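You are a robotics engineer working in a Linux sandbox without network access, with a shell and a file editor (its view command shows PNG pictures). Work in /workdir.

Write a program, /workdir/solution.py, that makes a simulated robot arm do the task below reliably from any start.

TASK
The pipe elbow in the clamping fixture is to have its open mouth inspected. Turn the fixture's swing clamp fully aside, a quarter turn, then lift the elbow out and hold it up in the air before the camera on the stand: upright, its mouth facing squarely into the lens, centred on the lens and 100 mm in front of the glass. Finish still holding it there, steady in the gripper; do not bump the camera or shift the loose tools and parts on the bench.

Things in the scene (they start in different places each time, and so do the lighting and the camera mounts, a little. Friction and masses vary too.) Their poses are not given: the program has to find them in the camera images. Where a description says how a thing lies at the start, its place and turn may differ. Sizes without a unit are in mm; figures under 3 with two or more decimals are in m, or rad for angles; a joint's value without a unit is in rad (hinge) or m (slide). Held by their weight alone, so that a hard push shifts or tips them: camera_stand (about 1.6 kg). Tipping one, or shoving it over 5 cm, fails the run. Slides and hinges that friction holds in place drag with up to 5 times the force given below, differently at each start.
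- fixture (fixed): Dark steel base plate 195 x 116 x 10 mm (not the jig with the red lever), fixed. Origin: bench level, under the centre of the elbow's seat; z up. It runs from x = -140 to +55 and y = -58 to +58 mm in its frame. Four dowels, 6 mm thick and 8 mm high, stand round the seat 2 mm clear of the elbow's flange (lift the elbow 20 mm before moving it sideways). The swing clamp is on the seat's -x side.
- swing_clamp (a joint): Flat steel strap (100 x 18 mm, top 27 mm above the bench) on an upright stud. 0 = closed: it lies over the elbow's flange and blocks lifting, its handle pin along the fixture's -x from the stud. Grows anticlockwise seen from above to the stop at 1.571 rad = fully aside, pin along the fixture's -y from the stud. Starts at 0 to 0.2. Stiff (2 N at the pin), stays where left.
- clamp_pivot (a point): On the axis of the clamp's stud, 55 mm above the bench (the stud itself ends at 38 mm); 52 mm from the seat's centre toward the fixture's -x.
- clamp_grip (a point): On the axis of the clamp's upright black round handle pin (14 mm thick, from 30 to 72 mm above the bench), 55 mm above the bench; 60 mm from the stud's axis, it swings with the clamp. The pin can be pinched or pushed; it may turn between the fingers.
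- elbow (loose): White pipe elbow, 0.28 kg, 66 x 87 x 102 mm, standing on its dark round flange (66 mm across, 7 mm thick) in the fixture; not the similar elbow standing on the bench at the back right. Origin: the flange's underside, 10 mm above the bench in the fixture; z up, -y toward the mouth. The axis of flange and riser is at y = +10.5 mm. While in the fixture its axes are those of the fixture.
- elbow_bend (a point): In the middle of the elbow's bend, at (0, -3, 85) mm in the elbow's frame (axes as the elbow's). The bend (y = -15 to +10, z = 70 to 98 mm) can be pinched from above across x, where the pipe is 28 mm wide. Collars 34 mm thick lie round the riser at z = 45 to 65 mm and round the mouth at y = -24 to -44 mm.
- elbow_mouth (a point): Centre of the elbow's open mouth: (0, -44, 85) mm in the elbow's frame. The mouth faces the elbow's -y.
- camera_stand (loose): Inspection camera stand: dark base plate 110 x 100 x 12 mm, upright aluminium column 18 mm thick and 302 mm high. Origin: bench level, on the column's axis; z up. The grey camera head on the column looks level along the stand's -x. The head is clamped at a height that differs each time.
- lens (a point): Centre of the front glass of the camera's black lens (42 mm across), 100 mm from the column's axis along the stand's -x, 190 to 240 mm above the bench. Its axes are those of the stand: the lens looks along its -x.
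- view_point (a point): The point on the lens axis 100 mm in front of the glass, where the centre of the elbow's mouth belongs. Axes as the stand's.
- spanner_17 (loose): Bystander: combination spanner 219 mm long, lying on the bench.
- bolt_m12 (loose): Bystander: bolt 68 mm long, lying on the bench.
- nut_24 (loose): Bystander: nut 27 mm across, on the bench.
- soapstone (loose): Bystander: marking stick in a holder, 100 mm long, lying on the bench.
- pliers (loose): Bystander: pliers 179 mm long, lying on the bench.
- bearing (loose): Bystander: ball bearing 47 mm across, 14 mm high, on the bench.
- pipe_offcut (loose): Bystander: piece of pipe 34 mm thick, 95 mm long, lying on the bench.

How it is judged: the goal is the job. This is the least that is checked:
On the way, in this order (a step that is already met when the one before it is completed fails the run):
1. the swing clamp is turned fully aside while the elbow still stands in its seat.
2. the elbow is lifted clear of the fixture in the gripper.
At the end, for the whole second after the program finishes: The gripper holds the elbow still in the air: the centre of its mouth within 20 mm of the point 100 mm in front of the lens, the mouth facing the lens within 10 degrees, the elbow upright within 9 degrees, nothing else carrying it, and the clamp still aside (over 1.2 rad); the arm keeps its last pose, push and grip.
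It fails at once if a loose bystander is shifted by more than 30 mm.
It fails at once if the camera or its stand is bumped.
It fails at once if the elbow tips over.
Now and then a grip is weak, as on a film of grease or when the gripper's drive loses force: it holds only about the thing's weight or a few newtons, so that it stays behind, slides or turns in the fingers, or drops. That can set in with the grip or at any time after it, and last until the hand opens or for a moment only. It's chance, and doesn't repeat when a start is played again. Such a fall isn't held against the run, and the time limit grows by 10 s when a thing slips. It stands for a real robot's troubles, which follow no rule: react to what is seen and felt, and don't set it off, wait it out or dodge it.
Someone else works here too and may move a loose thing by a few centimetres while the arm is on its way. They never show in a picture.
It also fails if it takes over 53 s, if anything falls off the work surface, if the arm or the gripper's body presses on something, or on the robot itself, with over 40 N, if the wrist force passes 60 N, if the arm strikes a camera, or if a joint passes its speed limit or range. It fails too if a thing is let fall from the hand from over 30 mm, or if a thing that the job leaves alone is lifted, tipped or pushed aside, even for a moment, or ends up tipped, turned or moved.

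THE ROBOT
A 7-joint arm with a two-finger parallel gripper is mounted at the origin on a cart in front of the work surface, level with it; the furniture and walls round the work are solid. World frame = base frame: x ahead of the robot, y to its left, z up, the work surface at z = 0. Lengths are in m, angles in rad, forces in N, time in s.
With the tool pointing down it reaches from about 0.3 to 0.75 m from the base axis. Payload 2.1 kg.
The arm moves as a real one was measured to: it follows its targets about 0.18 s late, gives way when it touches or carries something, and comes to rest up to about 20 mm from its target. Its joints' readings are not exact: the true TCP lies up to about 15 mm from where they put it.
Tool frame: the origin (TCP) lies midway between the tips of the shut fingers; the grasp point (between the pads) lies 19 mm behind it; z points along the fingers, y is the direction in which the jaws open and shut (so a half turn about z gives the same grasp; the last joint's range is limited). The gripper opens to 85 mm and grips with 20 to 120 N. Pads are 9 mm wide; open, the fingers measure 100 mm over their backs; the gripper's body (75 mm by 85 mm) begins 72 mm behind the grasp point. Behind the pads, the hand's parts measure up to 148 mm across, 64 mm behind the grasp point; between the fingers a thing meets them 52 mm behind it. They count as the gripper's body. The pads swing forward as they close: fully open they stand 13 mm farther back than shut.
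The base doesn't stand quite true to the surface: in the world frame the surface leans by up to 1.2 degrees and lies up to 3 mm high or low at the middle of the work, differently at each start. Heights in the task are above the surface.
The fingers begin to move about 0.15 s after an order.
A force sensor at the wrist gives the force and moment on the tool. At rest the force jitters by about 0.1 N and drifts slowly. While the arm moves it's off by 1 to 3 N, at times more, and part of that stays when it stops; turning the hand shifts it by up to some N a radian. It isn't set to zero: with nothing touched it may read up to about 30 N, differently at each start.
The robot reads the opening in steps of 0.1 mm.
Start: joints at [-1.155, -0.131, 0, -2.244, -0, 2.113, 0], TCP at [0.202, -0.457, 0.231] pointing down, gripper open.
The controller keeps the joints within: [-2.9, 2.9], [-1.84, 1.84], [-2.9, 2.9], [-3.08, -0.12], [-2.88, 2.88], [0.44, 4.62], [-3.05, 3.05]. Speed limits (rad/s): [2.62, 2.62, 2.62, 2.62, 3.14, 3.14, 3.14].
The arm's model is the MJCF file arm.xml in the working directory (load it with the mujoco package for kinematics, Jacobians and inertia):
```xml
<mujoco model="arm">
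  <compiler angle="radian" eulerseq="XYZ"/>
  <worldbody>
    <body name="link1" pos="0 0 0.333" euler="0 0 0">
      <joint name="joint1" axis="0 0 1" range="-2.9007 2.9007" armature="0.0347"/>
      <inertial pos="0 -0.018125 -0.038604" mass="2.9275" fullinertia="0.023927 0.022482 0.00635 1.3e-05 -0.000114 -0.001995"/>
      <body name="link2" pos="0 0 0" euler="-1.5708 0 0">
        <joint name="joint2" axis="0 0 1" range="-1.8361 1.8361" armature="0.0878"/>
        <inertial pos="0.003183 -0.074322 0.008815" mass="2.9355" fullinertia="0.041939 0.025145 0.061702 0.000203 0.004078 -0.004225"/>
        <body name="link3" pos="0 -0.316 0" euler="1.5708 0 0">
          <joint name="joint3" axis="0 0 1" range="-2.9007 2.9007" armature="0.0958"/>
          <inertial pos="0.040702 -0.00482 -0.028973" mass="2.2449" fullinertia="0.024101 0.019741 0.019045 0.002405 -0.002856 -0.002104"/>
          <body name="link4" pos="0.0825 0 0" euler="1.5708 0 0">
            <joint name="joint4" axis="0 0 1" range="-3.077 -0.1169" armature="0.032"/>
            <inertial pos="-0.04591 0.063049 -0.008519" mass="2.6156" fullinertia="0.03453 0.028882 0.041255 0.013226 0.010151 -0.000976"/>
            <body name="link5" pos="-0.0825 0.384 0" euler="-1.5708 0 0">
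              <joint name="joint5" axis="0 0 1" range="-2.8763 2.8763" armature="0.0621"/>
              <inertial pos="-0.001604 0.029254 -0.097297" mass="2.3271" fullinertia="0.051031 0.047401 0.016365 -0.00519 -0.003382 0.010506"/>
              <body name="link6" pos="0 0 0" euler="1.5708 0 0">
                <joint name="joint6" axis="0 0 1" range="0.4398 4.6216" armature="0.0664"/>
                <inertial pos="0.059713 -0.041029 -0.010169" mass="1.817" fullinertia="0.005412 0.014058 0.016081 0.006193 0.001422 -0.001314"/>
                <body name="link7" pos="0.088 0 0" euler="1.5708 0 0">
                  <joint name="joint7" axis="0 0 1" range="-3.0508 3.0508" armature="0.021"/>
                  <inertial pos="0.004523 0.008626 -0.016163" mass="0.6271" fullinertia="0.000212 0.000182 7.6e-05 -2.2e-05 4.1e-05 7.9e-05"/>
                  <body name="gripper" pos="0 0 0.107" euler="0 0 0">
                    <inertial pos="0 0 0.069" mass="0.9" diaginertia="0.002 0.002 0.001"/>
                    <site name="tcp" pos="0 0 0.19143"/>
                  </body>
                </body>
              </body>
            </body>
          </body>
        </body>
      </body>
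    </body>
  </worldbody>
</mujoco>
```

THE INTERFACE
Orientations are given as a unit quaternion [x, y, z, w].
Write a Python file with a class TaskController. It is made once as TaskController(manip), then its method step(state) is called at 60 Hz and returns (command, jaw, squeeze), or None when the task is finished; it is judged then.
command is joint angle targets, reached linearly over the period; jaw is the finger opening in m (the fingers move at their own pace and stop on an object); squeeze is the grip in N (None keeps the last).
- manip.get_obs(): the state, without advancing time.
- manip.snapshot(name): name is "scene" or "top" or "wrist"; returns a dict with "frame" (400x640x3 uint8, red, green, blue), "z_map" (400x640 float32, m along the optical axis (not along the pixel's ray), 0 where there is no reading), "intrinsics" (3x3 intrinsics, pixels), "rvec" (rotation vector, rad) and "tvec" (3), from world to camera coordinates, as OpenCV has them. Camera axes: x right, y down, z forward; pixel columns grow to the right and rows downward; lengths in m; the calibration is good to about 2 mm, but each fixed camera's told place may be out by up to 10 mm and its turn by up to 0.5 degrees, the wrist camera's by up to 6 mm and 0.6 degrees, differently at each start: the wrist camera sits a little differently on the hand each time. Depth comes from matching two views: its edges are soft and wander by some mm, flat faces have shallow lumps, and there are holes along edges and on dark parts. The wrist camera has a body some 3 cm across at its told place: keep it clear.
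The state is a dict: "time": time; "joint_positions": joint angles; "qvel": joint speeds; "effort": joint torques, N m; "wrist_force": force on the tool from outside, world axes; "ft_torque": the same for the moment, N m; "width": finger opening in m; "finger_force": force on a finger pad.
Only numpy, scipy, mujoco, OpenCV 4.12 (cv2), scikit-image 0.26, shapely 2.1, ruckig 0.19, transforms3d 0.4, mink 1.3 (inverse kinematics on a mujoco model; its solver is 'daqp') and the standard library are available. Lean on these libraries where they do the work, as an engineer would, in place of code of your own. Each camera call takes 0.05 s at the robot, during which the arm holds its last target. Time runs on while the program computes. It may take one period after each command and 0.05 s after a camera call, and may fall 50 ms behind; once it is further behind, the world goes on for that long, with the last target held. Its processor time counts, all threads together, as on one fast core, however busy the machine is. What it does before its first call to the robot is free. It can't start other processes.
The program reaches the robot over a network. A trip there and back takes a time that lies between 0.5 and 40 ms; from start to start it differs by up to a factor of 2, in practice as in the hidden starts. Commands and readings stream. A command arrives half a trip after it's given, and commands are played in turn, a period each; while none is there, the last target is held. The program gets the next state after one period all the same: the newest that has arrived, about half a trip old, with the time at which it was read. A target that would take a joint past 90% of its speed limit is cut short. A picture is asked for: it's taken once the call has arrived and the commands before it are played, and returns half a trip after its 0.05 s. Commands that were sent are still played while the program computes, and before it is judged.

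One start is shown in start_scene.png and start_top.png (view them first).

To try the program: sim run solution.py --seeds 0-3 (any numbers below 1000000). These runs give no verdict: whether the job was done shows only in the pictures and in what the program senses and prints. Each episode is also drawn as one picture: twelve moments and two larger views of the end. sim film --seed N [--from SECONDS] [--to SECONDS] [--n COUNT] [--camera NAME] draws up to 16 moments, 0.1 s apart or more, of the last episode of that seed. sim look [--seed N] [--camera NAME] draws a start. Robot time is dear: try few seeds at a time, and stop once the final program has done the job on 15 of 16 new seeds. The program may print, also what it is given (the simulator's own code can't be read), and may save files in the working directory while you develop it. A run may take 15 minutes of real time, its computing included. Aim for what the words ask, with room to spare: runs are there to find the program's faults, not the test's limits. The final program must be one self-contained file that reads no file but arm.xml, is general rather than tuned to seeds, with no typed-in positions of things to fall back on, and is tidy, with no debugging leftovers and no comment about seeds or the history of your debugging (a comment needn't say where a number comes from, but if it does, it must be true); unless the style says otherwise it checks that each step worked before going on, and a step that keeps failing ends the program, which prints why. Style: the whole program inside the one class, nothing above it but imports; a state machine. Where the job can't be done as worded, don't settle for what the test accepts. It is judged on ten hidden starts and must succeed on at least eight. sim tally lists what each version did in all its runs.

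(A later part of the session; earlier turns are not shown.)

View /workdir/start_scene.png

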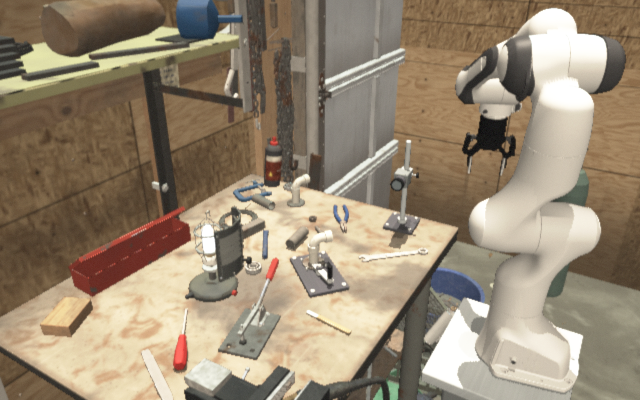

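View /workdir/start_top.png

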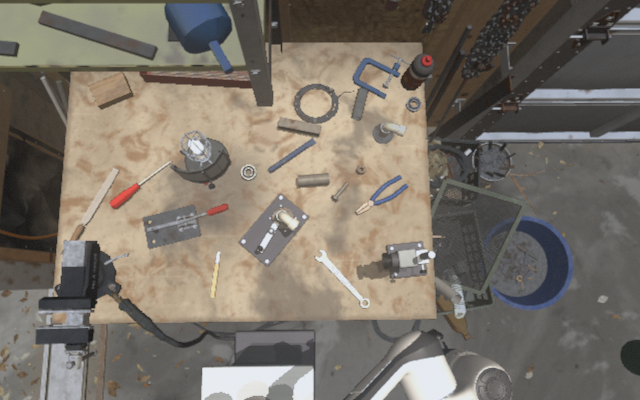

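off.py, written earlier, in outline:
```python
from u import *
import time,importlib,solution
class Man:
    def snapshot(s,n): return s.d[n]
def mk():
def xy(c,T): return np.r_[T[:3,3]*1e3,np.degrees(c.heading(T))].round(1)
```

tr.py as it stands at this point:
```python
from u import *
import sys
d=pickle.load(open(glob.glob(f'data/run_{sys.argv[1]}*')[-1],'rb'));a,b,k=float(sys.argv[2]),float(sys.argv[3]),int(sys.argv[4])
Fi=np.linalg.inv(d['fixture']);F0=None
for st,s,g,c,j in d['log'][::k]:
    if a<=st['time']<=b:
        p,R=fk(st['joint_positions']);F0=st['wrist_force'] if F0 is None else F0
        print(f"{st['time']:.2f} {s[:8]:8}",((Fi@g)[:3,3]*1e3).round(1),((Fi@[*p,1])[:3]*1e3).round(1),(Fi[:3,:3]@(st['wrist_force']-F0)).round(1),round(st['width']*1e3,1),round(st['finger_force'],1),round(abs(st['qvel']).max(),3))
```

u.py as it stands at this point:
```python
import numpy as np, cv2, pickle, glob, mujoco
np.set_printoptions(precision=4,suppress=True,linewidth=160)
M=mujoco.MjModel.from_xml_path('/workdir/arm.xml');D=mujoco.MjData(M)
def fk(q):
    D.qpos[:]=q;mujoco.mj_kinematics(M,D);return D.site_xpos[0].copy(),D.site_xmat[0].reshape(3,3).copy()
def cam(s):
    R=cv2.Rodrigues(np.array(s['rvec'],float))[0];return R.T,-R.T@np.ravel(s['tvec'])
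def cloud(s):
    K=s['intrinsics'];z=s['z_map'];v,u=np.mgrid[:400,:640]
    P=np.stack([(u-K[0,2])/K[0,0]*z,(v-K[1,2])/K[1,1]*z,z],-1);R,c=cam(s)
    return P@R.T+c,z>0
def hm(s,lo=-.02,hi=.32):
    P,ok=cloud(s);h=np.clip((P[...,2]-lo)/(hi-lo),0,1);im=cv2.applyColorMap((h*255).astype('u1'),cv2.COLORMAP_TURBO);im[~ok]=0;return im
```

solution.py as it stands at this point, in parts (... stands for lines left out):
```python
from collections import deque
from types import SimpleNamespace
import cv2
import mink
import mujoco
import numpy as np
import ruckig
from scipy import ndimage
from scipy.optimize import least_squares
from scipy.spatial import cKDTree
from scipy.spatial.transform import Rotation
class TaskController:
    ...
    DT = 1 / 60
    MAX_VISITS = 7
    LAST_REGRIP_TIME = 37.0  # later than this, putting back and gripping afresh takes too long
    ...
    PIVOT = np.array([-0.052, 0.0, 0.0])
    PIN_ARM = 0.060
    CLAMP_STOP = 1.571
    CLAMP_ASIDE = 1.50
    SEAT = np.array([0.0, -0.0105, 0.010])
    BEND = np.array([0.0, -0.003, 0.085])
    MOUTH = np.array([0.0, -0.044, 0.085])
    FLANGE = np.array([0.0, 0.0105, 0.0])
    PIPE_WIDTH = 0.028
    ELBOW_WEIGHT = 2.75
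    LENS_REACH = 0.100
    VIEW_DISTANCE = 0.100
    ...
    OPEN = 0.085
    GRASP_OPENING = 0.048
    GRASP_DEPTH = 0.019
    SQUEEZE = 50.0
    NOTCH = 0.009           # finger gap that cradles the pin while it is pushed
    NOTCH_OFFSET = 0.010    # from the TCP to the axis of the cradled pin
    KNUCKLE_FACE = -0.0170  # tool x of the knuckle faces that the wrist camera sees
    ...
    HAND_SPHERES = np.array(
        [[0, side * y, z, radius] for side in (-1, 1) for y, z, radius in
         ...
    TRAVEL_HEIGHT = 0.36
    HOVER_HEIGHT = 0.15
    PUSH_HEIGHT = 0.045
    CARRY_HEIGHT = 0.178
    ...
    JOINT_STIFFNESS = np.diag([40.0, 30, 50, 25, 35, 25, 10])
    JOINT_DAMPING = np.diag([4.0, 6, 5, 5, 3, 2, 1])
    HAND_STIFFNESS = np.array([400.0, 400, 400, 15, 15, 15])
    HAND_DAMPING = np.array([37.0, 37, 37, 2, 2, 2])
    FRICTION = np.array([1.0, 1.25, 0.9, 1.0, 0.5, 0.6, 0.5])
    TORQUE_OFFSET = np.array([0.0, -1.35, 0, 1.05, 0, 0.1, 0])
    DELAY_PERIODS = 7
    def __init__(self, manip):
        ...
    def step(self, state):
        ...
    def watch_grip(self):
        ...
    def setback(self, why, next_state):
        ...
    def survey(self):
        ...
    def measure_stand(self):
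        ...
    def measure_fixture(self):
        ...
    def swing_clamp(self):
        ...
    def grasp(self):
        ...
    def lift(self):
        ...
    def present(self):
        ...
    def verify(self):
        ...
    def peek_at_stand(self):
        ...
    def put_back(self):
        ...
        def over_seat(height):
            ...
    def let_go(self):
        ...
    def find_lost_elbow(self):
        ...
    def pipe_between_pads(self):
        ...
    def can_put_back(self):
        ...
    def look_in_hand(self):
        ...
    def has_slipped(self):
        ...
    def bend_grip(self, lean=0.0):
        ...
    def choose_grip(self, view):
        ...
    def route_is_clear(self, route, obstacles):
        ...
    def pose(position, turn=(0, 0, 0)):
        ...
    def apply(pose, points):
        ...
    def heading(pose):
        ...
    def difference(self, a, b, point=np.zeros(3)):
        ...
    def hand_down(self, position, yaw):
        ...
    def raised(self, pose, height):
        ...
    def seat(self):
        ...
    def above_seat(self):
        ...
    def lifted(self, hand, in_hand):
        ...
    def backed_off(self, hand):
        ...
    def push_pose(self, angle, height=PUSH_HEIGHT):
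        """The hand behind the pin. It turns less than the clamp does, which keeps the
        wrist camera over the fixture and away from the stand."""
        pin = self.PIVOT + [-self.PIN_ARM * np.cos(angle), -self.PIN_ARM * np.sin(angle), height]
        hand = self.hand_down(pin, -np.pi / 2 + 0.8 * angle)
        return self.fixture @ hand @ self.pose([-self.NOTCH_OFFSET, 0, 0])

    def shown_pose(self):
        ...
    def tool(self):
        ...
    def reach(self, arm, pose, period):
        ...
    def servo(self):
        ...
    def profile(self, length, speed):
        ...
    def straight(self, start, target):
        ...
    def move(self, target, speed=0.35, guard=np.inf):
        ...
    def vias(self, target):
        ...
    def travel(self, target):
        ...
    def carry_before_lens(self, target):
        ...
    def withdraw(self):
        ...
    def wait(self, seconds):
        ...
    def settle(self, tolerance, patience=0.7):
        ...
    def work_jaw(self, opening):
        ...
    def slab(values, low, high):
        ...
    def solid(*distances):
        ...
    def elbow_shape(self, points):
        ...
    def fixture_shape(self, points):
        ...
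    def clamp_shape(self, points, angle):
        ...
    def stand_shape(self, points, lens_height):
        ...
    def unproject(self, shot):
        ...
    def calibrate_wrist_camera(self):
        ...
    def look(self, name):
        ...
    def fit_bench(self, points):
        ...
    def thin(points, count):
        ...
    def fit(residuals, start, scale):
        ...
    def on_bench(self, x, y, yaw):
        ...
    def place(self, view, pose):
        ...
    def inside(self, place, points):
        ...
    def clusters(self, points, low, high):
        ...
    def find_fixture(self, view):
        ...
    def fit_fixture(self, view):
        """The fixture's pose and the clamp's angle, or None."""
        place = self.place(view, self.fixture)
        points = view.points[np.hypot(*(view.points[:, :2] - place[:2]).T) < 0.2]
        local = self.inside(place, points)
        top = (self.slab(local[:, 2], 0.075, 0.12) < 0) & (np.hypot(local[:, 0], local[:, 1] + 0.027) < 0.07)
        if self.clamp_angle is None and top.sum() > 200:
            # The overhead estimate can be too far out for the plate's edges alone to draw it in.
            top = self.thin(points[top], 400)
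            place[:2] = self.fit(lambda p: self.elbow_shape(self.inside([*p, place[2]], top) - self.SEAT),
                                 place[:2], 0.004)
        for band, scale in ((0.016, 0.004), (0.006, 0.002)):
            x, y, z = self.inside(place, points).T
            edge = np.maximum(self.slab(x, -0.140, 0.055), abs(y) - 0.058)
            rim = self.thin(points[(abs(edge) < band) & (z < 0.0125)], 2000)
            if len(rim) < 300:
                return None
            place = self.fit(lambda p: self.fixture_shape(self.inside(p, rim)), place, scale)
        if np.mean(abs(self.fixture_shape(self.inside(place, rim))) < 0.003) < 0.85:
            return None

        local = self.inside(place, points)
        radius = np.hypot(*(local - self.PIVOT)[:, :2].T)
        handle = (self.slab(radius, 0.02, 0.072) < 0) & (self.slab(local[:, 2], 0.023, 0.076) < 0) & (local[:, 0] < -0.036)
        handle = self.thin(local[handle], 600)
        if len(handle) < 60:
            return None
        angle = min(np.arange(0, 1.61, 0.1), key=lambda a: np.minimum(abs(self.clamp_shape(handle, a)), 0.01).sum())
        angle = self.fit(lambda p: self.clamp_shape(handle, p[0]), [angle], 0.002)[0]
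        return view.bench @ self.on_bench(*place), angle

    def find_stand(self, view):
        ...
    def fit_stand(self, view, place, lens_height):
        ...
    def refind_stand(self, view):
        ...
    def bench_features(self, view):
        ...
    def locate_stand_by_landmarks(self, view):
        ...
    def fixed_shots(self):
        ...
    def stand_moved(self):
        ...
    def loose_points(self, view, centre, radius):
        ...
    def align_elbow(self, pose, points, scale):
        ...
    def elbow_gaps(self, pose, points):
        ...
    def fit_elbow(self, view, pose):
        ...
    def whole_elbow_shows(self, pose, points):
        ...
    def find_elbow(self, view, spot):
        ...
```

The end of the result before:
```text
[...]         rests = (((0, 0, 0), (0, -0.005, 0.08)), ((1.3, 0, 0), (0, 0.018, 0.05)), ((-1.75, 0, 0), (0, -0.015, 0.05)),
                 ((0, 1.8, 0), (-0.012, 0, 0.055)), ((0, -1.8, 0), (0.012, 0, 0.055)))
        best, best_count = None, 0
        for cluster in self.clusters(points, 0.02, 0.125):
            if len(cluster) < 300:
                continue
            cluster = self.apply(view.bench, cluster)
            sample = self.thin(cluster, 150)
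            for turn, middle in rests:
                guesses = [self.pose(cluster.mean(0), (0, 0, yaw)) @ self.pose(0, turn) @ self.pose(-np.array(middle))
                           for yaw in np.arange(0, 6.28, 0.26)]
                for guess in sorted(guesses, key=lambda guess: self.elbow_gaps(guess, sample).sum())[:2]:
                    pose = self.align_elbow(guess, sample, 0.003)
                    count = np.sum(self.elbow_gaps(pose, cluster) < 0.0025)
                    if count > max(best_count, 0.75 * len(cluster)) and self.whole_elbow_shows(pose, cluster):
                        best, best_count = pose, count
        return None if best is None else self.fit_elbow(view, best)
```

```bash
cd /workdir; cat > off8.py <<'E'
from off import *
from scipy.spatial import cKDTree
import os
m,c=mk();m.d=pickle.load(open(sorted(glob.glob('data/cap*'))[0],'rb'));c.obs=m.d['st'];c.calibrate_wrist_camera();v=c.look('top');P=c.apply(v.bench,v.points);P=P[(P[:,2]>.06)&(P[:,2]<.4)&(P[:,1]>.0)&(P[:,0]>.3)&(P[:,1]<.4)&(P[:,0]<.9)];tree=cKDTree(P)
L=P[P[:,2]>.16];print('lamp',L.min(0),L.max(0))
seen=set()
for f in sorted(glob.glob('data/run_*'),key=os.path.getmtime):
    try:d=pickle.load(open(f,'rb'))
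    except Exception: continue
    k=f.split('_')[1]
    if k in seen: continue
    seen.add(k);c.fixture,c.stand,c.lens_height=d['fixture'],d['stand'],d['h'];H=c.HAND_SPHERES.copy();H[:8,1]-=np.sign(H[:8,1])*.02
    g=[9,9]
    for a in np.linspace(-.2,1.6,12):
        C=c.apply(c.push_pose(a),H[:,:3]);S=c.apply(np.linalg.inv(c.stand),C);g=np.minimum(g,[(c.stand_shape(S,c.lens_height)-H[:,3])[8:].min(),(tree.query(C)[0]-H[:,3])[8:].min()])
    print(f'{k:7}',xy(c,c.fixture),'lens in fixture',(c.apply(np.linalg.inv(c.fixture)@c.stand,np.array([-.1,0,c.lens_height]))*1e3).round(),'col dist',np.linalg.norm(c.fixture[:2,3]-c.stand[:2,3]).round(3),'gaps stand/clutter',(g*1e3).round())
E
python off8.py
```

```text
lamp [0.6795 0.079  0.1602] [0.7885 0.2167 0.2285]
1.35    [572.7 -67.7   7.5  31.2] lens in fixture [-226. -208.  225.] col dist 0.406 gaps stand/clutter [130. 197.]
4.59    [ 605.5 -172.4   10.8  -22.8] lens in fixture [ -43. -122.  189.] col dist 0.199 gaps stand/clutter [ 17. 153.]
-0.34   [619.2 -98.7   5.9  -7.8] lens in fixture [ -53. -190.  221.] col dist 0.291 gaps stand/clutter [ 84. 127.]
4.19    [ 583.8 -136.8    5.8  -32.5] lens in fixture [  -5. -159.  207.] col dist 0.243 gaps stand/clutter [ 65. 122.]
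2.48    [ 603.4 -165.4    8.8  -32.3] lens in fixture [ -63. -133.  209.] col dist 0.22 gaps stand/clutter [ 21. 136.]
-4.68   [610.3 -71.7  13.5  -2. ] lens in fixture [-108. -288.  234.] col dist 0.409 gaps stand/clutter [131. 133.]
2.07    [ 629.8 -150.1    2.9  -13.5] lens in fixture [-166. -126.  237.] col dist 0.261 gaps stand/clutter [ 47. 141.]
-10.39  [569.4 -32.7   4.2 -40.9] lens in fixture [ 121. -323.  226.] col dist 0.44 gaps stand/clutter [132.  75.]
-0.16   [587.8   6.8   7.6  11.9] lens in fixture [-114. -312.  196.] col dist 0.435 gaps stand/clutter [130. 118.]
-4.64   [597.9 -56.1   6.2  25.5] lens in fixture [-176. -220.  230.] col dist 0.383 gaps stand/clutter [127. 168.]
2.95    [641.2 -10.5   5.3  -9.3] lens in fixture [-169. -334.  224.] col dist 0.452 gaps stand/clutter [132.  64.]
-6.94   [ 587.  -208.6    3.   -60.8] lens in fixture [  -7. -198.  201.] col dist 0.243 gaps stand/clutter [ 89. 146.]
5.73    [558.2  -3.4   4.2  28.2] lens in fixture [-202. -164.  224.] col dist 0.349 gaps stand/clutter [107. 149.]
-2.17   [546.  -35.3  11.4  -7.1] lens in fixture [ -12. -310.  210.] col dist 0.412 gaps stand/clutter [127. 152.]
3.56    [ 537.9 -129.5   10.3  -28.4] lens in fixture [ 131. -119.  200.] col dist 0.271 gaps stand/clutter [126. 148.]
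-2.07   [586.4 -28.8   9.  -16.6] lens in fixture [  45. -229.  232.] col dist 0.334 gaps stand/clutter [132. 102.]
5.06    [596.   18.3  11.7  -2.1] lens in fixture [-112. -366.  220.] col dist 0.483 gaps stand/clutter [132.  95.]
11.66   [611.3 -57.4  12.9  -3.5] lens in fixture [-138. -240.  238.] col dist 0.372 gaps stand/clutter [128. 126.]
-3.85   [603.2 -38.8   3.5   0.8] lens in fixture [ -84. -178.  219.] col dist 0.289 gaps stand/clutter [ 72. 118.]
-1.79   [ 635.7 -123.2    5.9   14. ] lens in fixture [-139. -108.  191.] col dist 0.242 gaps stand/clutter [ 23. 177.]
```

```bash
cd /workdir; python - <<'E'
s=open('solution.py').read()
def rep(a,b):
    global s
    assert a in s,a
    s=s.replace(a,b)
rep('''It turns less than the clamp does, which keeps the
        wrist camera over the fixture and away from the stand."""''','''It turns less than the clamp does and leans back over
        the fixture as the pin swings out, which keeps the wrist away from the stand."""''')
rep("hand = self.hand_down(pin, -np.pi / 2 + 0.8 * angle)","hand = self.pose(pin, (-0.11 * angle, 0, 0)) @ self.hand_down(0, -np.pi / 2 + 0.8 * angle)")
rep('''        handle = (self.slab(radius, 0.02, 0.072) < 0) & (self.slab(local[:, 2], 0.023, 0.076) < 0) & (local[:, 0] < -0.036)
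        handle = self.thin(local[handle], 600)
''','''        handle = (self.slab(radius, 0.02, 0.072) < 0) & (self.slab(local[:, 2], 0.023, 0.076) < 0)
        handle = self.thin(local[handle & (local[:, 0] < -0.036)], 600)
''')
open('solution.py','w').write(s)
E
python off8.py | awk '{print $1,$(NF-1),$NF}' | tr '\n' ';'; cat solution.py wrap.txt > dbg.py; sim run dbg.py --seeds 0,7,11 > o.txt; grep -vE "held|^    [0-9.]+ [A-Z_]+ " o.txt; python tr.py $(ls -t data | grep run_-6.94 | head -1 | sed 's/run_//') 8.5 13.5 10; sed -n 335,720p solution.py
```

```text
lamp 0.2167 0.2285];1.35 [128. 188.];4.59 36. 157.];-0.34 [113. 130.];4.19 88. 126.];2.48 49. 140.];-4.68 [129. 136.];2.07 64. 145.];-10.39 [130. 77.];-0.16 [128. 112.];-4.64 [125. 170.];2.95 [130. 66.];-6.94 [113. 142.];5.73 [125. 136.];-2.17 [125. 153.];3.56 [124. 152.];-2.07 [129. 104.];5.06 [130. 95.];11.66 [126. 128.];-3.85 [100. 120.];-1.79 36. 180.];seed 0: ran (26.37 s, 2.12 s of it while the program computed)
  peaks (forces smoothed over 0.04 s; joint_speed as a share of its limit): {'wrist_N': 17.62, 'joint_speed': 0.77}
  printed:
    tag 4.59_27277
       fixture ([605.6, -171.9, 11.0, -0.0, -0.1, -22.7], np.float64(0.105))
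       fixture ([605.3, -172.1, 10.8, -0.1, -0.1, -22.8], np.float64(1.581))
    Done: the mouth is 1.1 mm and 0.7 deg from its place, by the wrist camera.
    least gap to stand (0.031, 9, 'SWING_CLAMP', 11.6833)
seed 7: ran (32.81 s, 2.23 s of it while the program computed)
  peaks (forces smoothed over 0.04 s; joint_speed as a share of its limit): {'wrist_N': 19.95, 'joint_speed': 0.49}
  printed:
    tag 2.48_27277
       fixture ([604.0, -165.0, 9.0, 0.4, -1.0, -32.1], np.float64(0.154))
       fixture ([603.7, -165.6, 8.8, 0.4, -1.0, -32.1], np.float64(1.555))
    18.9 s, LIFT: the elbow slid 2 mm and turned 1 deg; going to PUT_BACK
       fixture ([603.8, -165.4, 8.8, 0.4, -1.0, -32.1], np.float64(1.571))
    Done: the mouth is 0.5 mm and 0.3 deg from its place, by the wrist camera.
    least gap to stand (0.046, 9, 'SWING_CLAMP', 11.2917)
seed 11: ran (26.27 s, 1.56 s of it while the program computed)
  peaks (forces smoothed over 0.04 s; joint_speed as a share of its limit): {'wrist_N': 17.59, 'joint_speed': 0.86}
  printed:
    tag -6.94_27277
       fixture ([587.4, -208.0, 3.0, 0.2, -2.0, -60.6], np.float64(0.193))
       fixture ([587.1, -208.5, 3.0, 0.2, -2.0, -60.7], np.float64(1.581))
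    Done: the mouth is 0.4 mm and 0.1 deg from its place, by the wrist camera.
    least gap to stand (0.069, 0, 'MEASURE_STAND', 3.2417)
seed 0 drawn, picture: /workdir/pics/film_43_0.png
seed 7 drawn, picture: /workdir/pics/film_43_7.png
seed 11 drawn, picture: /workdir/pics/film_43_11.png
3 run
8.66 SWING_CL [-112.3   10.8  100.1] [-111.5    9.9  101.3] [0. 0. 0.] 9.0 0.0 0.02
8.82 SWING_CL [-112.3   10.8   98.7] [-112.3   10.5  101.3] [ 0.2 -0.3 -0. ] 9.0 0.0 0.002
8.99 SWING_CL [-112.3   10.8   84.6] [-112.2   10.8   97.6] [ 0.6 -0.3  1.2] 9.0 0.0 0.158
9.16 SWING_CL [-112.3   10.8   64.7] [-112.5   11.2   78.5] [ 0.7 -0.6 -0.3] 9.0 0.0 0.299
9.32 SWING_CL [-112.3   10.8   48. ] [-113.    11.2   57.3] [-0.9  0.3 -0.4] 9.0 0.0 0.254
9.49 SWING_CL [-112.3   10.8   45.1] [-112.    10.8   45.5] [-0.  -0.  -1.2] 9.0 0.0 0.037
9.66 SWING_CL [-112.3   10.8   45.1] [-111.7   11.    46. ] [ 0.1  0.1 -0.2] 9.0 0.0 0.007
9.82 SWING_CL [-112.7    6.6   45. ] [-111.7   10.9   46. ] [ 0.2 -0.   0.1] 9.0 0.0 0.057
9.99 SWING_CL [-112.7   -1.7   44.8] [-112.5    4.6   44.4] [-0.9  3.1 -1.1] 9.0 1.9 0.649
10.16 SWING_CL [-111.6  -10.    44.7] [-114.     3.8   45. ] [-2.1  7.1 -1.7] 9.0 2.7 0.628
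10.32 SWING_CL [-109.3  -18.    44.5] [-114.3   -0.6   44.8] [-2.8  7.5 -1.5] 9.0 2.9 0.621
10.49 SWING_CL [-105.9  -25.6   44.4] [-111.5  -13.9   44.4] [-3.6  7.5 -1.6] 9.0 2.9 0.694
10.66 SWING_CL [-101.6  -32.6   44.3] [-106.4  -26.    44.2] [-3.8  6.2 -0.5] 9.0 2.8 0.677
10.82 SWING_CL [-96.3 -38.9  44.3] [-102.9  -33.1   44.1] [-4.5  5.7 -0.6] 9.0 2.8 0.645
10.99 SWING_CL [-90.3 -44.4  44.2] [-99.  -38.5  44. ] [-4.9  7.1 -2. ] 9.0 4.0 0.667
11.16 SWING_CL [-83.6 -49.   44.2] [-92.8 -44.6  44. ] [-7.3  6.6 -0.8] 9.0 8.1 0.692
11.32 SWING_CL [-76.3 -52.6  44.3] [-86.  -49.6  44. ] [-6.8  6.2 -0.8] 9.0 10.4 0.666
11.49 SWING_CL [-68.6 -55.2  44.4] [-78.5 -53.6  44.1] [-7.6  4.8 -0.6] 9.0 12.6 0.666
11.66 SWING_CL [-60.7 -56.6  44.5] [-70.3 -56.5  44.1] [-7.4  4.3 -0.6] 9.1 14.6 0.673
11.82 SWING_CL [-55.  -57.   44.6] [-65.4 -58.2  44.2] [-9.3  3.3 -0.7] 9.1 14.9 0.597
11.99 SWING_CL [-54.8 -57.   44.6] [-65.6 -58.9  44. ] [-13.6   3.3   2. ] 9.1 14.4 0.003
12.16 SWING_CL [-54.8 -57.   44.6] [-65.5 -58.9  44.1] [-15.3   3.6   2.1] 9.1 15.3 0.003
12.32 SWING_CL [-55.  -56.9  44.6] [-65.3 -58.9  44.1] [-17.2   3.4   2.5] 9.1 16.1 0.003
12.49 SWING_CL [-58.4 -54.7  45.6] [-65.8 -58.4  44. ] [-10.5  -2.6   2.5] 9.1 12.6 0.241
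12.66 SWING_CL [-65.7 -50.2  47.7] [-66.  -57.2  44. ] [-7.8 -3.2 -0.8] 9.0 5.9 0.721
12.82 SWING_CL [-73.5 -45.3  50. ] [-65.6 -54.5  44.6] [-2.4 -3.6 -1.9] 9.0 1.6 0.726
12.99 SWING_CL [-81.3 -40.4  52.2] [-66.  -44.1  51. ] [ 1.1 -1.2  0.3] 9.0 0.0 0.73
13.16 SWING_CL [-89.2 -35.5  54.5] [-75.6 -33.9  59.1] [ 0.6 -0.3  0.9] 9.0 0.0 0.829
13.32 SWING_CL [-97.  -30.6  56.7] [-89.1 -30.5  58.5] [-0.1  0.4 -0.1] 9.0 0.0 0.81
13.49 SWING_CL [-103.9  -26.2   58.7] [-97.2 -29.3  56. ] [ 0.6 -1.   0. ] 9.0 0.0 0.772

    def find_lost_elbow(self):
        """Look for a dropped elbow from high up, and choose a grip that suits how it lies."""
        self.jaw = self.OPEN
        spot = self.fixture[:2, 3] if self.last_held is None else self.last_held
        spot = spot + self.stand[:2, 0] * (0.05, 0.13, -0.05)[(self.visits[self.state] - 1) % 3]
        yield from self.travel(self.hand_down([*spot, self.TRAVEL_HEIGHT], self.heading(self.stand)))
        yield from self.settle(0.004)
        view = self.look("wrist")
        self.elbow = self.find_elbow(view, spot)
        if self.elbow is None:
            return self.setback("the dropped elbow is not seen", "FIND_ELBOW")
        self.grip = self.choose_grip(view)
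        if self.grip is None:
            print("Giving up: the dropped elbow lies so that the hand cannot pinch its bend and show it.")
            return "FAILED"
        return "GRASP"

    # ------------------------------------------------------------------ the grip

    def pipe_between_pads(self):
        return abs(self.obs["width"] - self.PIPE_WIDTH) < 0.011

    def can_put_back(self):
        """There is time, and the grip is the one from above that fits the fixture."""
        return self.obs["time"] < self.LAST_REGRIP_TIME and np.allclose(self.grip, self.bend_grip())

    def look_in_hand(self):
        """Update the elbow's pose in the hand, however it has swung between the pads."""
        view = self.look("wrist")
        pads = self.pose([0, 0, -self.GRASP_DEPTH])
        gripped = view.tool @ np.linalg.inv(self.grip)
        for swing in (0, 0.4, -0.4, 0.8, -0.8):
            guess = view.tool @ pads @ self.pose(0, (0, swing, 0)) @ np.linalg.inv(pads) @ self.in_hand
            elbow = self.fit_elbow(view, guess)
            if elbow is not None and self.difference(elbow, gripped, self.BEND)[0] < 0.022:
                self.in_hand = np.linalg.inv(view.tool) @ elbow
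                return True
        return False

    def has_slipped(self):
        """Whether the elbow has moved in the hand since the last look."""
        before = self.in_hand
        if self.look_in_hand():
            slide, turn = self.difference(before, self.in_hand, self.BEND)
            if slide < 0.002 and turn < np.radians(3):
                return False
            self.trouble = f"the elbow slid {slide * 1000:.0f} mm and turned {np.degrees(turn):.0f} deg"
        else:
            self.trouble = "the elbow is not seen between the fingers"
        self.slips += 1
        return True

    def bend_grip(self, lean=0.0):
        """The tool in the elbow's frame, pinching the bend and leaning away from the mouth.
        The wrist camera is behind the elbow, where it cannot meet the lens."""
        return self.pose(self.BEND, (-lean, 0, 0)) @ self.hand_down([0, 0, -self.GRASP_DEPTH], -np.pi / 2)

    def choose_grip(self, view):
        """The most upright grip on the bend with which the arm can take the elbow and show it."""
        grips = [self.bend_grip(lean) for lean in np.radians([0, 20, 40, 55, 70])]
        grips += [grip @ self.pose(0, (0, 0, np.pi)) for grip in grips]
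        surroundings = []
        for seen, near, far in ((view, 0.006, 0.3), (self.look("top"), 0.15, 0.6)):
            points = self.apply(seen.bench, seen.points[self.slab(seen.points[:, 2], -0.01, 0.31) < 0])
            gaps = self.elbow_shape(self.apply(np.linalg.inv(self.elbow), points))
            surroundings.append(self.thin(points[self.slab(gaps, near, far) < 0], 30000))
        obstacles = cKDTree(np.vstack(surroundings))
        for grip in sorted(grips, key=lambda grip: (self.elbow @ grip)[2, 2] + grip[2, 2]):
            pinch = self.elbow @ grip
            ready = pinch @ self.pose([0, 0, -0.05])
            lifted = self.lifted(pinch, np.linalg.inv(grip))
            route = [self.goal, *self.vias(ready), ready, pinch, lifted, self.backed_off(lifted),
                     self.shown_pose() @ grip]
            if pinch[2, 2] < -0.6 and self.route_is_clear(route, obstacles):
                return grip
        return None

    def route_is_clear(self, route, obstacles):
        """Whether the arm can follow straight moves through these poses and touch nothing."""
        arm = mink.Configuration(self.model, self.planned.q)
        for start, target in zip(route, route[1:]):
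            path = self.straight(start, target)
            for part in np.linspace(0, 1, int(path.length / 0.015) + 2):
                pose = path.at(part)
                for _ in range(2):
                    self.reach(arm, pose, 0.025)
                offset, turn = self.difference(arm.get_transform_frame_to_world("tcp", "site").as_matrix(), pose)
                centres, radii = self.apply(pose, self.HAND_SPHERES[:, :3]), self.HAND_SPHERES[:, 3]
                to_stand = self.stand_shape(self.apply(np.linalg.inv(self.stand), centres), self.lens_height)
                gaps = np.minimum(obstacles.query(centres, distance_upper_bound=0.1)[0], to_stand) - radii
                if offset > 0.002 or turn > 0.02 or (gaps < 0.15 * radii).any() or np.hypot(*centres[-1, :2]) < 0.28:
                    return False
        return True

    # ------------------------------------------------------------------ poses

    @staticmethod
    def pose(position, turn=(0, 0, 0)):
        matrix = np.eye(4)
        matrix[:3, :3] = cv2.Rodrigues(np.array(turn, float))[0]
        matrix[:3, 3] = position
        return matrix

    @staticmethod
    def apply(pose, points):
        return points @ pose[:3, :3].T + pose[:3, 3]

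    @staticmethod
    def heading(pose):
        return np.arctan2(pose[1, 0], pose[0, 0])

    def difference(self, a, b, point=np.zeros(3)):
        """Distance between two poses at a point of theirs, and the angle between them."""
        return (np.linalg.norm(self.apply(a, point) - self.apply(b, point)),
                Rotation.from_matrix(a[:3, :3].T @ b[:3, :3]).magnitude())

    def hand_down(self, position, yaw):
        return self.pose(position, (0, 0, yaw)) @ np.diag([1.0, -1, -1, 1])

    def raised(self, pose, height):
        return self.pose(height * self.fixture[:3, 2]) @ pose

    def seat(self):
        return self.fixture @ self.pose(self.SEAT)

    def above_seat(self):
        return np.hypot(*self.apply(np.linalg.inv(self.seat()), self.goal[:3, 3])[:2]) < 0.02

    def lifted(self, hand, in_hand):
        """The hand raised until the elbow in it is at the carrying height."""
        bend = self.apply(np.linalg.inv(self.fixture) @ hand @ in_hand, self.BEND)
        return self.raised(hand, self.CARRY_HEIGHT - bend[2])

    def backed_off(self, hand):
        """The hand shifted along the lens axis, if need be, until it is well before the glass."""
        short = self.apply(np.linalg.inv(self.stand), hand[:3, 3])[0] + self.LENS_REACH + 0.11
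        return self.pose(-max(short, 0) * self.stand[:3, 0]) @ hand

    def push_pose(self, angle, height=PUSH_HEIGHT):
        """The hand behind the pin. It turns less than the clamp does and leans back over
        the fixture as the pin swings out, which keeps the wrist away from the stand."""
        pin = self.PIVOT + [-self.PIN_ARM * np.cos(angle), -self.PIN_ARM * np.sin(angle), height]
        hand = self.pose(pin, (-0.11 * angle, 0, 0)) @ self.hand_down(0, -np.pi / 2 + 0.8 * angle)
        return self.fixture @ hand @ self.pose([-self.NOTCH_OFFSET, 0, 0])

    def shown_pose(self):
        """The elbow's pose with its mouth at the view point, facing the lens."""
        view_point = [-self.LENS_REACH - self.VIEW_DISTANCE, 0, self.lens_height]
        return self.stand @ self.pose(view_point, (0, 0, np.pi / 2)) @ self.pose(-self.MOUTH)

    def tool(self):
        self.sensed.update(self.obs["joint_positions"])
        return self.sensed.get_transform_frame_to_world("tcp", "site").as_matrix()

    # ------------------------------------------------------------------ motion

    def reach(self, arm, pose, period):
        """One step of inverse kinematics toward a pose; returns the joint speeds."""
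        self.tcp_task.set_target(mink.SE3.from_matrix(pose))
        rate = mink.solve_ik(arm, [self.tcp_task, self.posture_task], period, "daqp", damping=1e-6, limits=self.limits)
        arm.integrate_inplace(rate, period)
        return rate

    def servo(self):
        """Joint targets that make the soft, sticky arm follow self.goal closely."""
        if self.frozen:
            return self.command
        rate = self.reach(self.planned, self.goal, self.DT)
        history = self.plan_history
        history.append(self.planned.q)
        acceleration = np.clip((history[-1] - 2 * history[-2] + history[-3]) / self.DT ** 2, -6, 6)
        error = history[0] - self.obs["joint_positions"]

        data, jacobian, inertial = self.planned.data, np.zeros((6, 7)), np.zeros(7)
        mujoco.mj_jacBody(self.model, data, jacobian[:3], jacobian[3:], self.model.body("gripper").id)
        mujoco.mj_forward(self.model, data)
        mujoco.mj_mulM(self.model, data, inertial, acceleration)
        stiffness = self.JOINT_STIFFNESS + jacobian.T * self.HAND_STIFFNESS @ jacobian
        damping = self.JOINT_DAMPING + jacobian.T * self.HAND_DAMPING @ jacobian
        if self.trimming:
            self.trim += 2.5 * self.DT * stiffness @ error
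        torque = (inertial + damping @ rate + self.trim + self.payload * jacobian[2]
                  + 0.85 * self.FRICTION * np.tanh((rate + 8 * error) / 0.02))
        command = history[-1] + 0.6 * error + np.linalg.solve(stiffness, torque)
        self.command = np.clip(command, *self.model.jnt_range.T * 0.999)
        return self.command

    def profile(self, length, speed):
        """Fractions of a path, one per period, for a smooth move from rest to rest."""
        length = max(length, 1e-4)
        request, trajectory = ruckig.InputParameter(1), ruckig.Trajectory(1)
        request.current_position, request.target_position = [0.0], [length]
        request.max_velocity, request.max_acceleration, request.max_jerk = [speed], [0.9], [5.0]
        ruckig.Ruckig(1).calculate(request, trajectory)
        times = np.arange(1, np.ceil(trajectory.duration / self.DT) + 1) * self.DT
        return np.array([trajectory.at_time(min(t, trajectory.duration))[0][0] for t in times]) / length

    def straight(self, start, target):
        """A straight path; a turn counts toward its length as 0.25 m per radian."""
        shift = target[:3, 3] - start[:3, 3]
        turn = Rotation.from_matrix(start[:3, :3].T @ target[:3, :3]).as_rotvec()
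        return SimpleNamespace(length=max(np.linalg.norm(shift), 0.25 * np.linalg.norm(turn)),
                               at=lambda part: self.pose(part * shift) @ start @ self.pose(0, part * turn))

    def move(self, target, speed=0.35, guard=np.inf):
        """Go straight to a pose. Returns False if stopped by a force over `guard`."""
        path, rest = self.straight(self.goal, target), self.obs["wrist_force"]
        for part in self.profile(path.length, speed):
            self.goal = path.at(part)
            yield
            if np.linalg.norm(self.obs["wrist_force"] - rest) > guard:
                return False
        return True

    def vias(self, target):
        """The poses by which to pass above the stand on the way to a far or high target."""
        if self.difference(self.goal, target)[0] < 0.14 and target[2, 3] < 0.3:
            return []
        return [self.pose([0, 0, self.TRAVEL_HEIGHT - end[2, 3]]) @ end
                for end in (self.goal, target) if end[2, 3] < self.TRAVEL_HEIGHT - 0.03]

    def travel(self, target):
        for pose in [*self.vias(target), target]:
            yield from self.move(pose)

    def carry_before_lens(self, target):
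        for pose in (self.backed_off(self.goal), target):
            yield from self.move(pose, speed=0.2)

    def withdraw(self):
        """Rise straight up to the hover height."""
        height = self.apply(np.linalg.inv(self.fixture), self.goal[:3, 3])[2]
        yield from self.move(self.raised(self.goal, max(self.HOVER_HEIGHT - height, 0)))

    def wait(self, seconds):
        for _ in range(round(seconds / self.DT)):
            yield

    def settle(self, tolerance, patience=0.7):
        """Wait until the arm is at rest on its goal, or patience runs out."""
        yield from self.wait(0.15)
        for _ in range(round(patience / self.DT)):
            if self.difference(self.tool(), self.goal)[0] < tolerance and np.abs(self.obs["qvel"]).max() < 0.015:
                return
            yield

    def work_jaw(self, opening):
        """Order an opening and wait until the fingers have stopped."""
        self.jaw = opening
        widths = deque(maxlen=9)
        yield from self.wait(0.25)
        for _ in range(90):
            widths.append(self.obs["width"])
            if len(widths) == widths.maxlen and np.ptp(widths) < 0.0003:
                return
            yield

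    # ------------------------------------------------------------------ shapes
    # Signed distances to the parts. Sizes that the task does not give come from depth images.

    @staticmethod
    def slab(values, low, high):
        return np.maximum(low - values, values - high)

    @staticmethod
    def solid(*distances):
        """Distance to the intersection of bounds that stand at right angles."""
        distances = np.array(distances)
        return np.sqrt((np.maximum(distances, 0) ** 2).sum(0)) + np.minimum(distances.max(0), 0)

    def elbow_shape(self, points):
        x, y, z = points.T
        bend_radius = 0.025
        riser, mouth = np.hypot(x, y - self.FLANGE[1]), np.hypot(x, z - self.MOUTH[2])
        off_line = self.solid(y - self.FLANGE[1] + bend_radius, z - self.MOUTH[2] + bend_radius) - bend_radius
        return np.min([self.solid(np.hypot(x, off_line) - 0.0133, -0.040 - y, 0.003 - z),
                       self.solid(riser - 0.033, self.slab(z, 0, 0.007)),
                       self.solid(riser - 0.017, self.slab(z, 0.045, 0.065)),
                       self.solid(mouth - 0.017, self.slab(y, -0.044, -0.024))], axis=0)

    def fixture_shape(self, points):
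        x, y, z = points.T
        return np.minimum(z, self.solid(self.slab(x, -0.140, 0.055), abs(y) - 0.058, z - 0.010))

    def clamp_shape(self, points, angle):
        x, y, z = self.apply(self.pose(0, (0, 0, -angle)), points - self.PIVOT).T
        return np.min([self.solid(self.slab(x, -0.068, 0.032), abs(y) - 0.009, self.slab(z, 0.017, 0.027)),
                       self.solid(np.hypot(x + self.PIN_ARM, y) - 0.007, self.slab(z, 0.027, 0.072)),
                       self.solid(np.hypot(x, y) - 0.008, z - 0.036)], axis=0)

    def stand_shape(self, points, lens_height):
        x, y, z = points.T
        up = z - lens_height
        return np.min([z,
                       self.solid(self.slab(x, -0.050, 0.060), abs(y) - 0.050, z - 0.012),
                       self.solid(np.hypot(x, y) - 0.009, z - 0.302),
                       self.solid(abs(x) - 0.017, abs(y) - 0.017, abs(up) - 0.018),
                       self.solid(self.slab(x, -0.063, -0.017), abs(y) - 0.024, abs(up) - 0.024),
                       self.solid(np.hypot(y, up) - 0.018, self.slab(x, -0.090, -0.060)),
                       self.solid(np.hypot(y, up) - 0.021, self.slab(x, -self.LENS_REACH, -0.087))], axis=0)

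    # ------------------------------------------------------------------ perception

    def unproject(self, shot):
        """A camera's told pose, its points (camera frame) off depth edges, and their pixels."""
        depth, k = shot["z_map"], shot["intrinsics"]
        kernel = np.ones((3, 3), np.uint8)
        spread = cv2.dilate(depth, kernel) - cv2.erode(np.where(depth > 0, depth, np.inf), kernel)
        rows, columns = np.nonzero((depth > 0) & (spread < 0.03 * depth))
        rays = np.column_stack([(columns - k[0, 2]) / k[0, 0], (rows - k[1, 2]) / k[1, 1], np.ones(len(rows))])
        camera = np.linalg.inv(self.pose(np.ravel(shot["tvec"]), np.ravel(shot["rvec"])))
        return camera, rays * depth[rows, columns, None], (rows, columns)

    def calibrate_wrist_camera(self):
        """Correct the camera's told place on the hand by where it sees the open fingers."""
        camera, points, _ = self.unproject(self.manip.snapshot("wrist"))
        self.told_mount = np.linalg.inv(self.tool()) @ camera
        x, y, z = self.apply(self.told_mount, points).T
        pads = (self.slab(z, -0.052, -0.025) < 0) & (abs(y) < 0.06) & (abs(x) < 0.015)
        pads &= x > np.percentile(x[pads], 60)
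        middle = (np.median(y[pads & (y < 0)]) + np.median(y[pads & (y > 0)])) / 2
        knuckles = (self.slab(z, -0.110, -0.092) < 0) & (self.slab(abs(y - middle), 0.02, 0.04) < 0) & (abs(x) < 0.04)
        self.mount = self.pose([self.KNUCKLE_FACE - np.median(x[knuckles]), -middle, 0]) @ self.told_mount

    def look(self, name):
        """A view: the bench's frame, the points in that frame (the hand's own left out),
        their colours, the picture, and the poses of tool and camera when it was taken."""
        shot = self.manip.snapshot(name)
        camera, points, pixels = self.unproject(shot)
        tool = self.tool()
        if name == "wrist":
            tool = camera @ np.linalg.inv(self.told_mount)
            camera = tool @ self.mount
        x, y, z = self.apply(np.linalg.inv(tool) @ camera, points).T
        between_pads = (z > -0.04) & (abs(y) < self.obs["width"] / 2 - 0.002)
        keep = (z > 0.004) | (abs(x) > 0.03) | (abs(y) > 0.085) | between_pads
        points = self.apply(camera, points[keep])
        bench = self.fit_bench(points)
        return SimpleNamespace(bench=bench, points=self.apply(np.linalg.inv(bench), points),
                               colours=shot["frame"][pixels][keep], tool=tool, camera=camera, shot=shot)

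    def fit_bench(self, points):
        points = self.thin(points[(abs(points[:, 2]) < 0.04) & (points[:, 0] > 0.2)], 4000)
        terms = np.column_stack([points[:, :2], np.ones(len(points))])
        plane = np.array([0, 0, np.median(points[:, 2])])
        for tolerance in (0.012, 0.007, 0.004, 0.003, 0.003):
            near = abs(terms @ plane - points[:, 2]) < tolerance
            plane = np.linalg.lstsq(terms[near], points[near, 2], rcond=None)[0]
        return self.pose([0, 0, plane[2]], (plane[1], -plane[0], 0))

    @staticmethod
    def thin(points, count):
        return points[::len(points) // count + 1]

    @staticmethod
    def fit(residuals, start, scale):
        return least_squares(residuals, start, loss="cauchy", f_scale=scale, x_scale="jac",
                             max_nfev=30, ftol=1e-4).x

    def on_bench(self, x, y, yaw):
        return self.pose([x, y, 0], (0, 0, yaw))

    def place(self, view, pose):
        """x, y and yaw of a pose on the view's bench."""
        pose = np.linalg.inv(view.bench) @ pose
        return np.array([*pose[:2, 3], self.heading(pose)])

    def inside(self, place, points):
        """Bench points in the frame of a thing at x, y and yaw."""
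        return (points - [place[0], place[1], 0]) @ self.on_bench(*place[:3])[:3, :3]

    def clusters(self, points, low, high):
        """The points of each separate thing within reach that shows between two heights."""
        cell, reach = 0.008, 0.85
        points = points[(self.slab(points[:, 2], low, high) < 0) & (np.hypot(*points[:, :2].T) < reach)]
        cells = tuple(((points[:, :2] + reach) / cell).astype(int).T)
        grid = np.zeros((int(2 * reach / cell) + 1,) * 2, bool)
        grid[cells] = True
        labels = ndimage.label(grid, np.ones((3, 3)))[0][cells]
        return [points[labels == label] for label in np.flatnonzero(np.bincount(labels) > 40)]

    def find_fixture(self, view):
        """The elbow-high thing that stands on a raised, unpainted plate of the right size."""
        low = self.slab(view.points[:, 2], -0.02, 0.035) < 0
        points, colours = view.points[low], view.colours[low] + 1.0
```

```bash
cd /workdir; python - <<'E'
from u import *
lim=np.array([2.62]*4+[3.14]*3)
for f in glob.glob('data/run_*_27277.pkl'):
    L=pickle.load(open(f,'rb'))['log'];v=np.array([abs(x[0]['qvel'])/lim for x in L]);k,j=np.unravel_index(v.argmax(),v.shape);print(f,L[k][1],L[k][0]['time'],j,v.max())
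    t=np.array([x[0]['time'] for x in L]);print([(round(t[i],2),round(t[i+1]-t[i],2),round(v[i].max(),2)) for i in np.flatnonzero(np.diff(t)>.03)])
    for x in L[k-24:k+8:2]: print('  ',round(x[0]['time'],3),x[0]['qvel'][j].round(2),x[0]['joint_positions'][j].round(3),x[3][j].round(3))
E
```

```text
data/run_-6.94_27277.pkl MEASURE_FIXTURE 5.9167 0 0.8613744660768708
[(np.float64(0.01), np.float64(1.37), np.float64(0.0)), (np.float64(3.74), np.float64(0.42), np.float64(0.0)), (np.float64(7.65), np.float64(0.09), np.float64(0.04)), (np.float64(15.71), np.float64(0.24), np.float64(0.0)), (np.float64(16.8), np.float64(0.1), np.float64(0.0)), (np.float64(18.43), np.float64(0.09), np.float64(0.0)), (np.float64(19.23), np.float64(0.09), np.float64(0.0)), (np.float64(20.27), np.float64(0.24), np.float64(0.01)), (np.float64(23.39), np.float64(0.17), np.float64(0.0)), (np.float64(24.16), np.float64(0.09), np.float64(0.01))]
   5.517 1.28 -1.342 -0.604
   5.55 1.52 -1.295 -0.533
   5.583 1.69 -1.242 -0.461
   5.617 1.82 -1.183 -0.396
   5.65 1.93 -1.121 -0.332
   5.683 2.01 -1.055 -0.27
   5.717 2.08 -0.987 -0.21
   5.75 2.14 -0.918 -0.153
   5.783 2.19 -0.847 -0.097
   5.817 2.22 -0.775 -0.044
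   5.85 2.24 -0.702 0.008
   5.883 2.25 -0.628 0.058
   5.917 2.26 -0.554 0.106
   5.95 2.25 -0.481 0.146
   5.983 2.24 -0.407 -0.024
   6.017 2.22 -0.334 -0.039
data/run_2.48_27277.pkl MEASURE_FIXTURE 5.1167 6 0.49519295058482554
[(np.float64(0.01), np.float64(1.23), np.float64(0.0)), (np.float64(3.87), np.float64(0.63), np.float64(0.0)), (np.float64(7.17), np.float64(0.09), np.float64(0.01)), (np.float64(15.29), np.float64(0.24), np.float64(0.0)), (np.float64(16.38), np.float64(0.18), np.float64(0.0)), (np.float64(18.16), np.float64(0.09), np.float64(0.0)), (np.float64(18.95), np.float64(0.28), np.float64(0.0)), (np.float64(19.68), np.float64(0.18), np.float64(0.0)), (np.float64(22.92), np.float64(0.23), np.float64(0.01)), (np.float64(24.02), np.float64(0.1), np.float64(0.0)), (np.float64(25.69), np.float64(0.09), np.float64(0.0)), (np.float64(26.48), np.float64(0.18), np.float64(0.0)), (np.float64(27.61), np.float64(0.28), np.float64(0.01)), (np.float64(29.74), np.float64(0.28), np.float64(0.0)), (np.float64(30.62), np.float64(0.16), np.float64(0.0))]
   4.717 0.22 1.086 1.245
   4.75 0.34 1.095 1.286
   4.783 0.49 1.109 1.331
   4.817 0.64 1.128 1.38
   4.85 0.79 1.152 1.434
   4.883 0.93 1.18 1.487
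   4.917 1.07 1.213 1.541
   4.95 1.21 1.251 1.593
   4.983 1.34 1.294 1.645
   5.017 1.43 1.34 1.694
   5.05 1.5 1.389 1.74
   5.083 1.54 1.439 1.783
   5.117 1.55 1.491 1.821
   5.15 1.54 1.543 1.853
   5.183 1.5 1.593 1.88
   5.217 1.44 1.642 1.9
data/run_4.59_27277.pkl MEASURE_FIXTURE 5.3333 0 0.7715435487908493
[(np.float64(0.01), np.float64(1.26), np.float64(0.0)), (np.float64(4.02), np.float64(0.58), np.float64(0.0)), (np.float64(7.25), np.float64(0.25), np.float64(0.0)), (np.float64(15.65), np.float64(0.28), np.float64(0.0)), (np.float64(16.77), np.float64(0.08), np.float64(0.0)), (np.float64(18.88), np.float64(0.08), np.float64(0.0)), (np.float64(19.66), np.float64(0.19), np.float64(0.0)), (np.float64(20.77), np.float64(0.22), np.float64(0.0)), (np.float64(23.35), np.float64(0.33), np.float64(0.0)), (np.float64(24.3), np.float64(0.09), np.float64(0.0))]
   4.933 0.24 -0.475 -0.389
   4.967 0.29 -0.466 -0.372
   5.0 0.34 -0.456 -0.356
   5.033 0.39 -0.444 -0.285
   5.067 0.43 -0.43 -0.158
   5.1 0.47 -0.415 -0.109
   5.133 0.54 -0.399 -0.053
   5.167 0.91 -0.376 0.012
   5.2 1.3 -0.339 0.083
   5.233 1.61 -0.29 0.148
   5.267 1.81 -0.234 -0.164
   5.3 1.96 -0.171 -0.225
   5.333 2.02 -0.105 -0.287
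   5.367 1.51 -0.044 -0.351
   5.4 0.69 -0.007 -0.408
   5.433 0.0 0.004 -0.32
```

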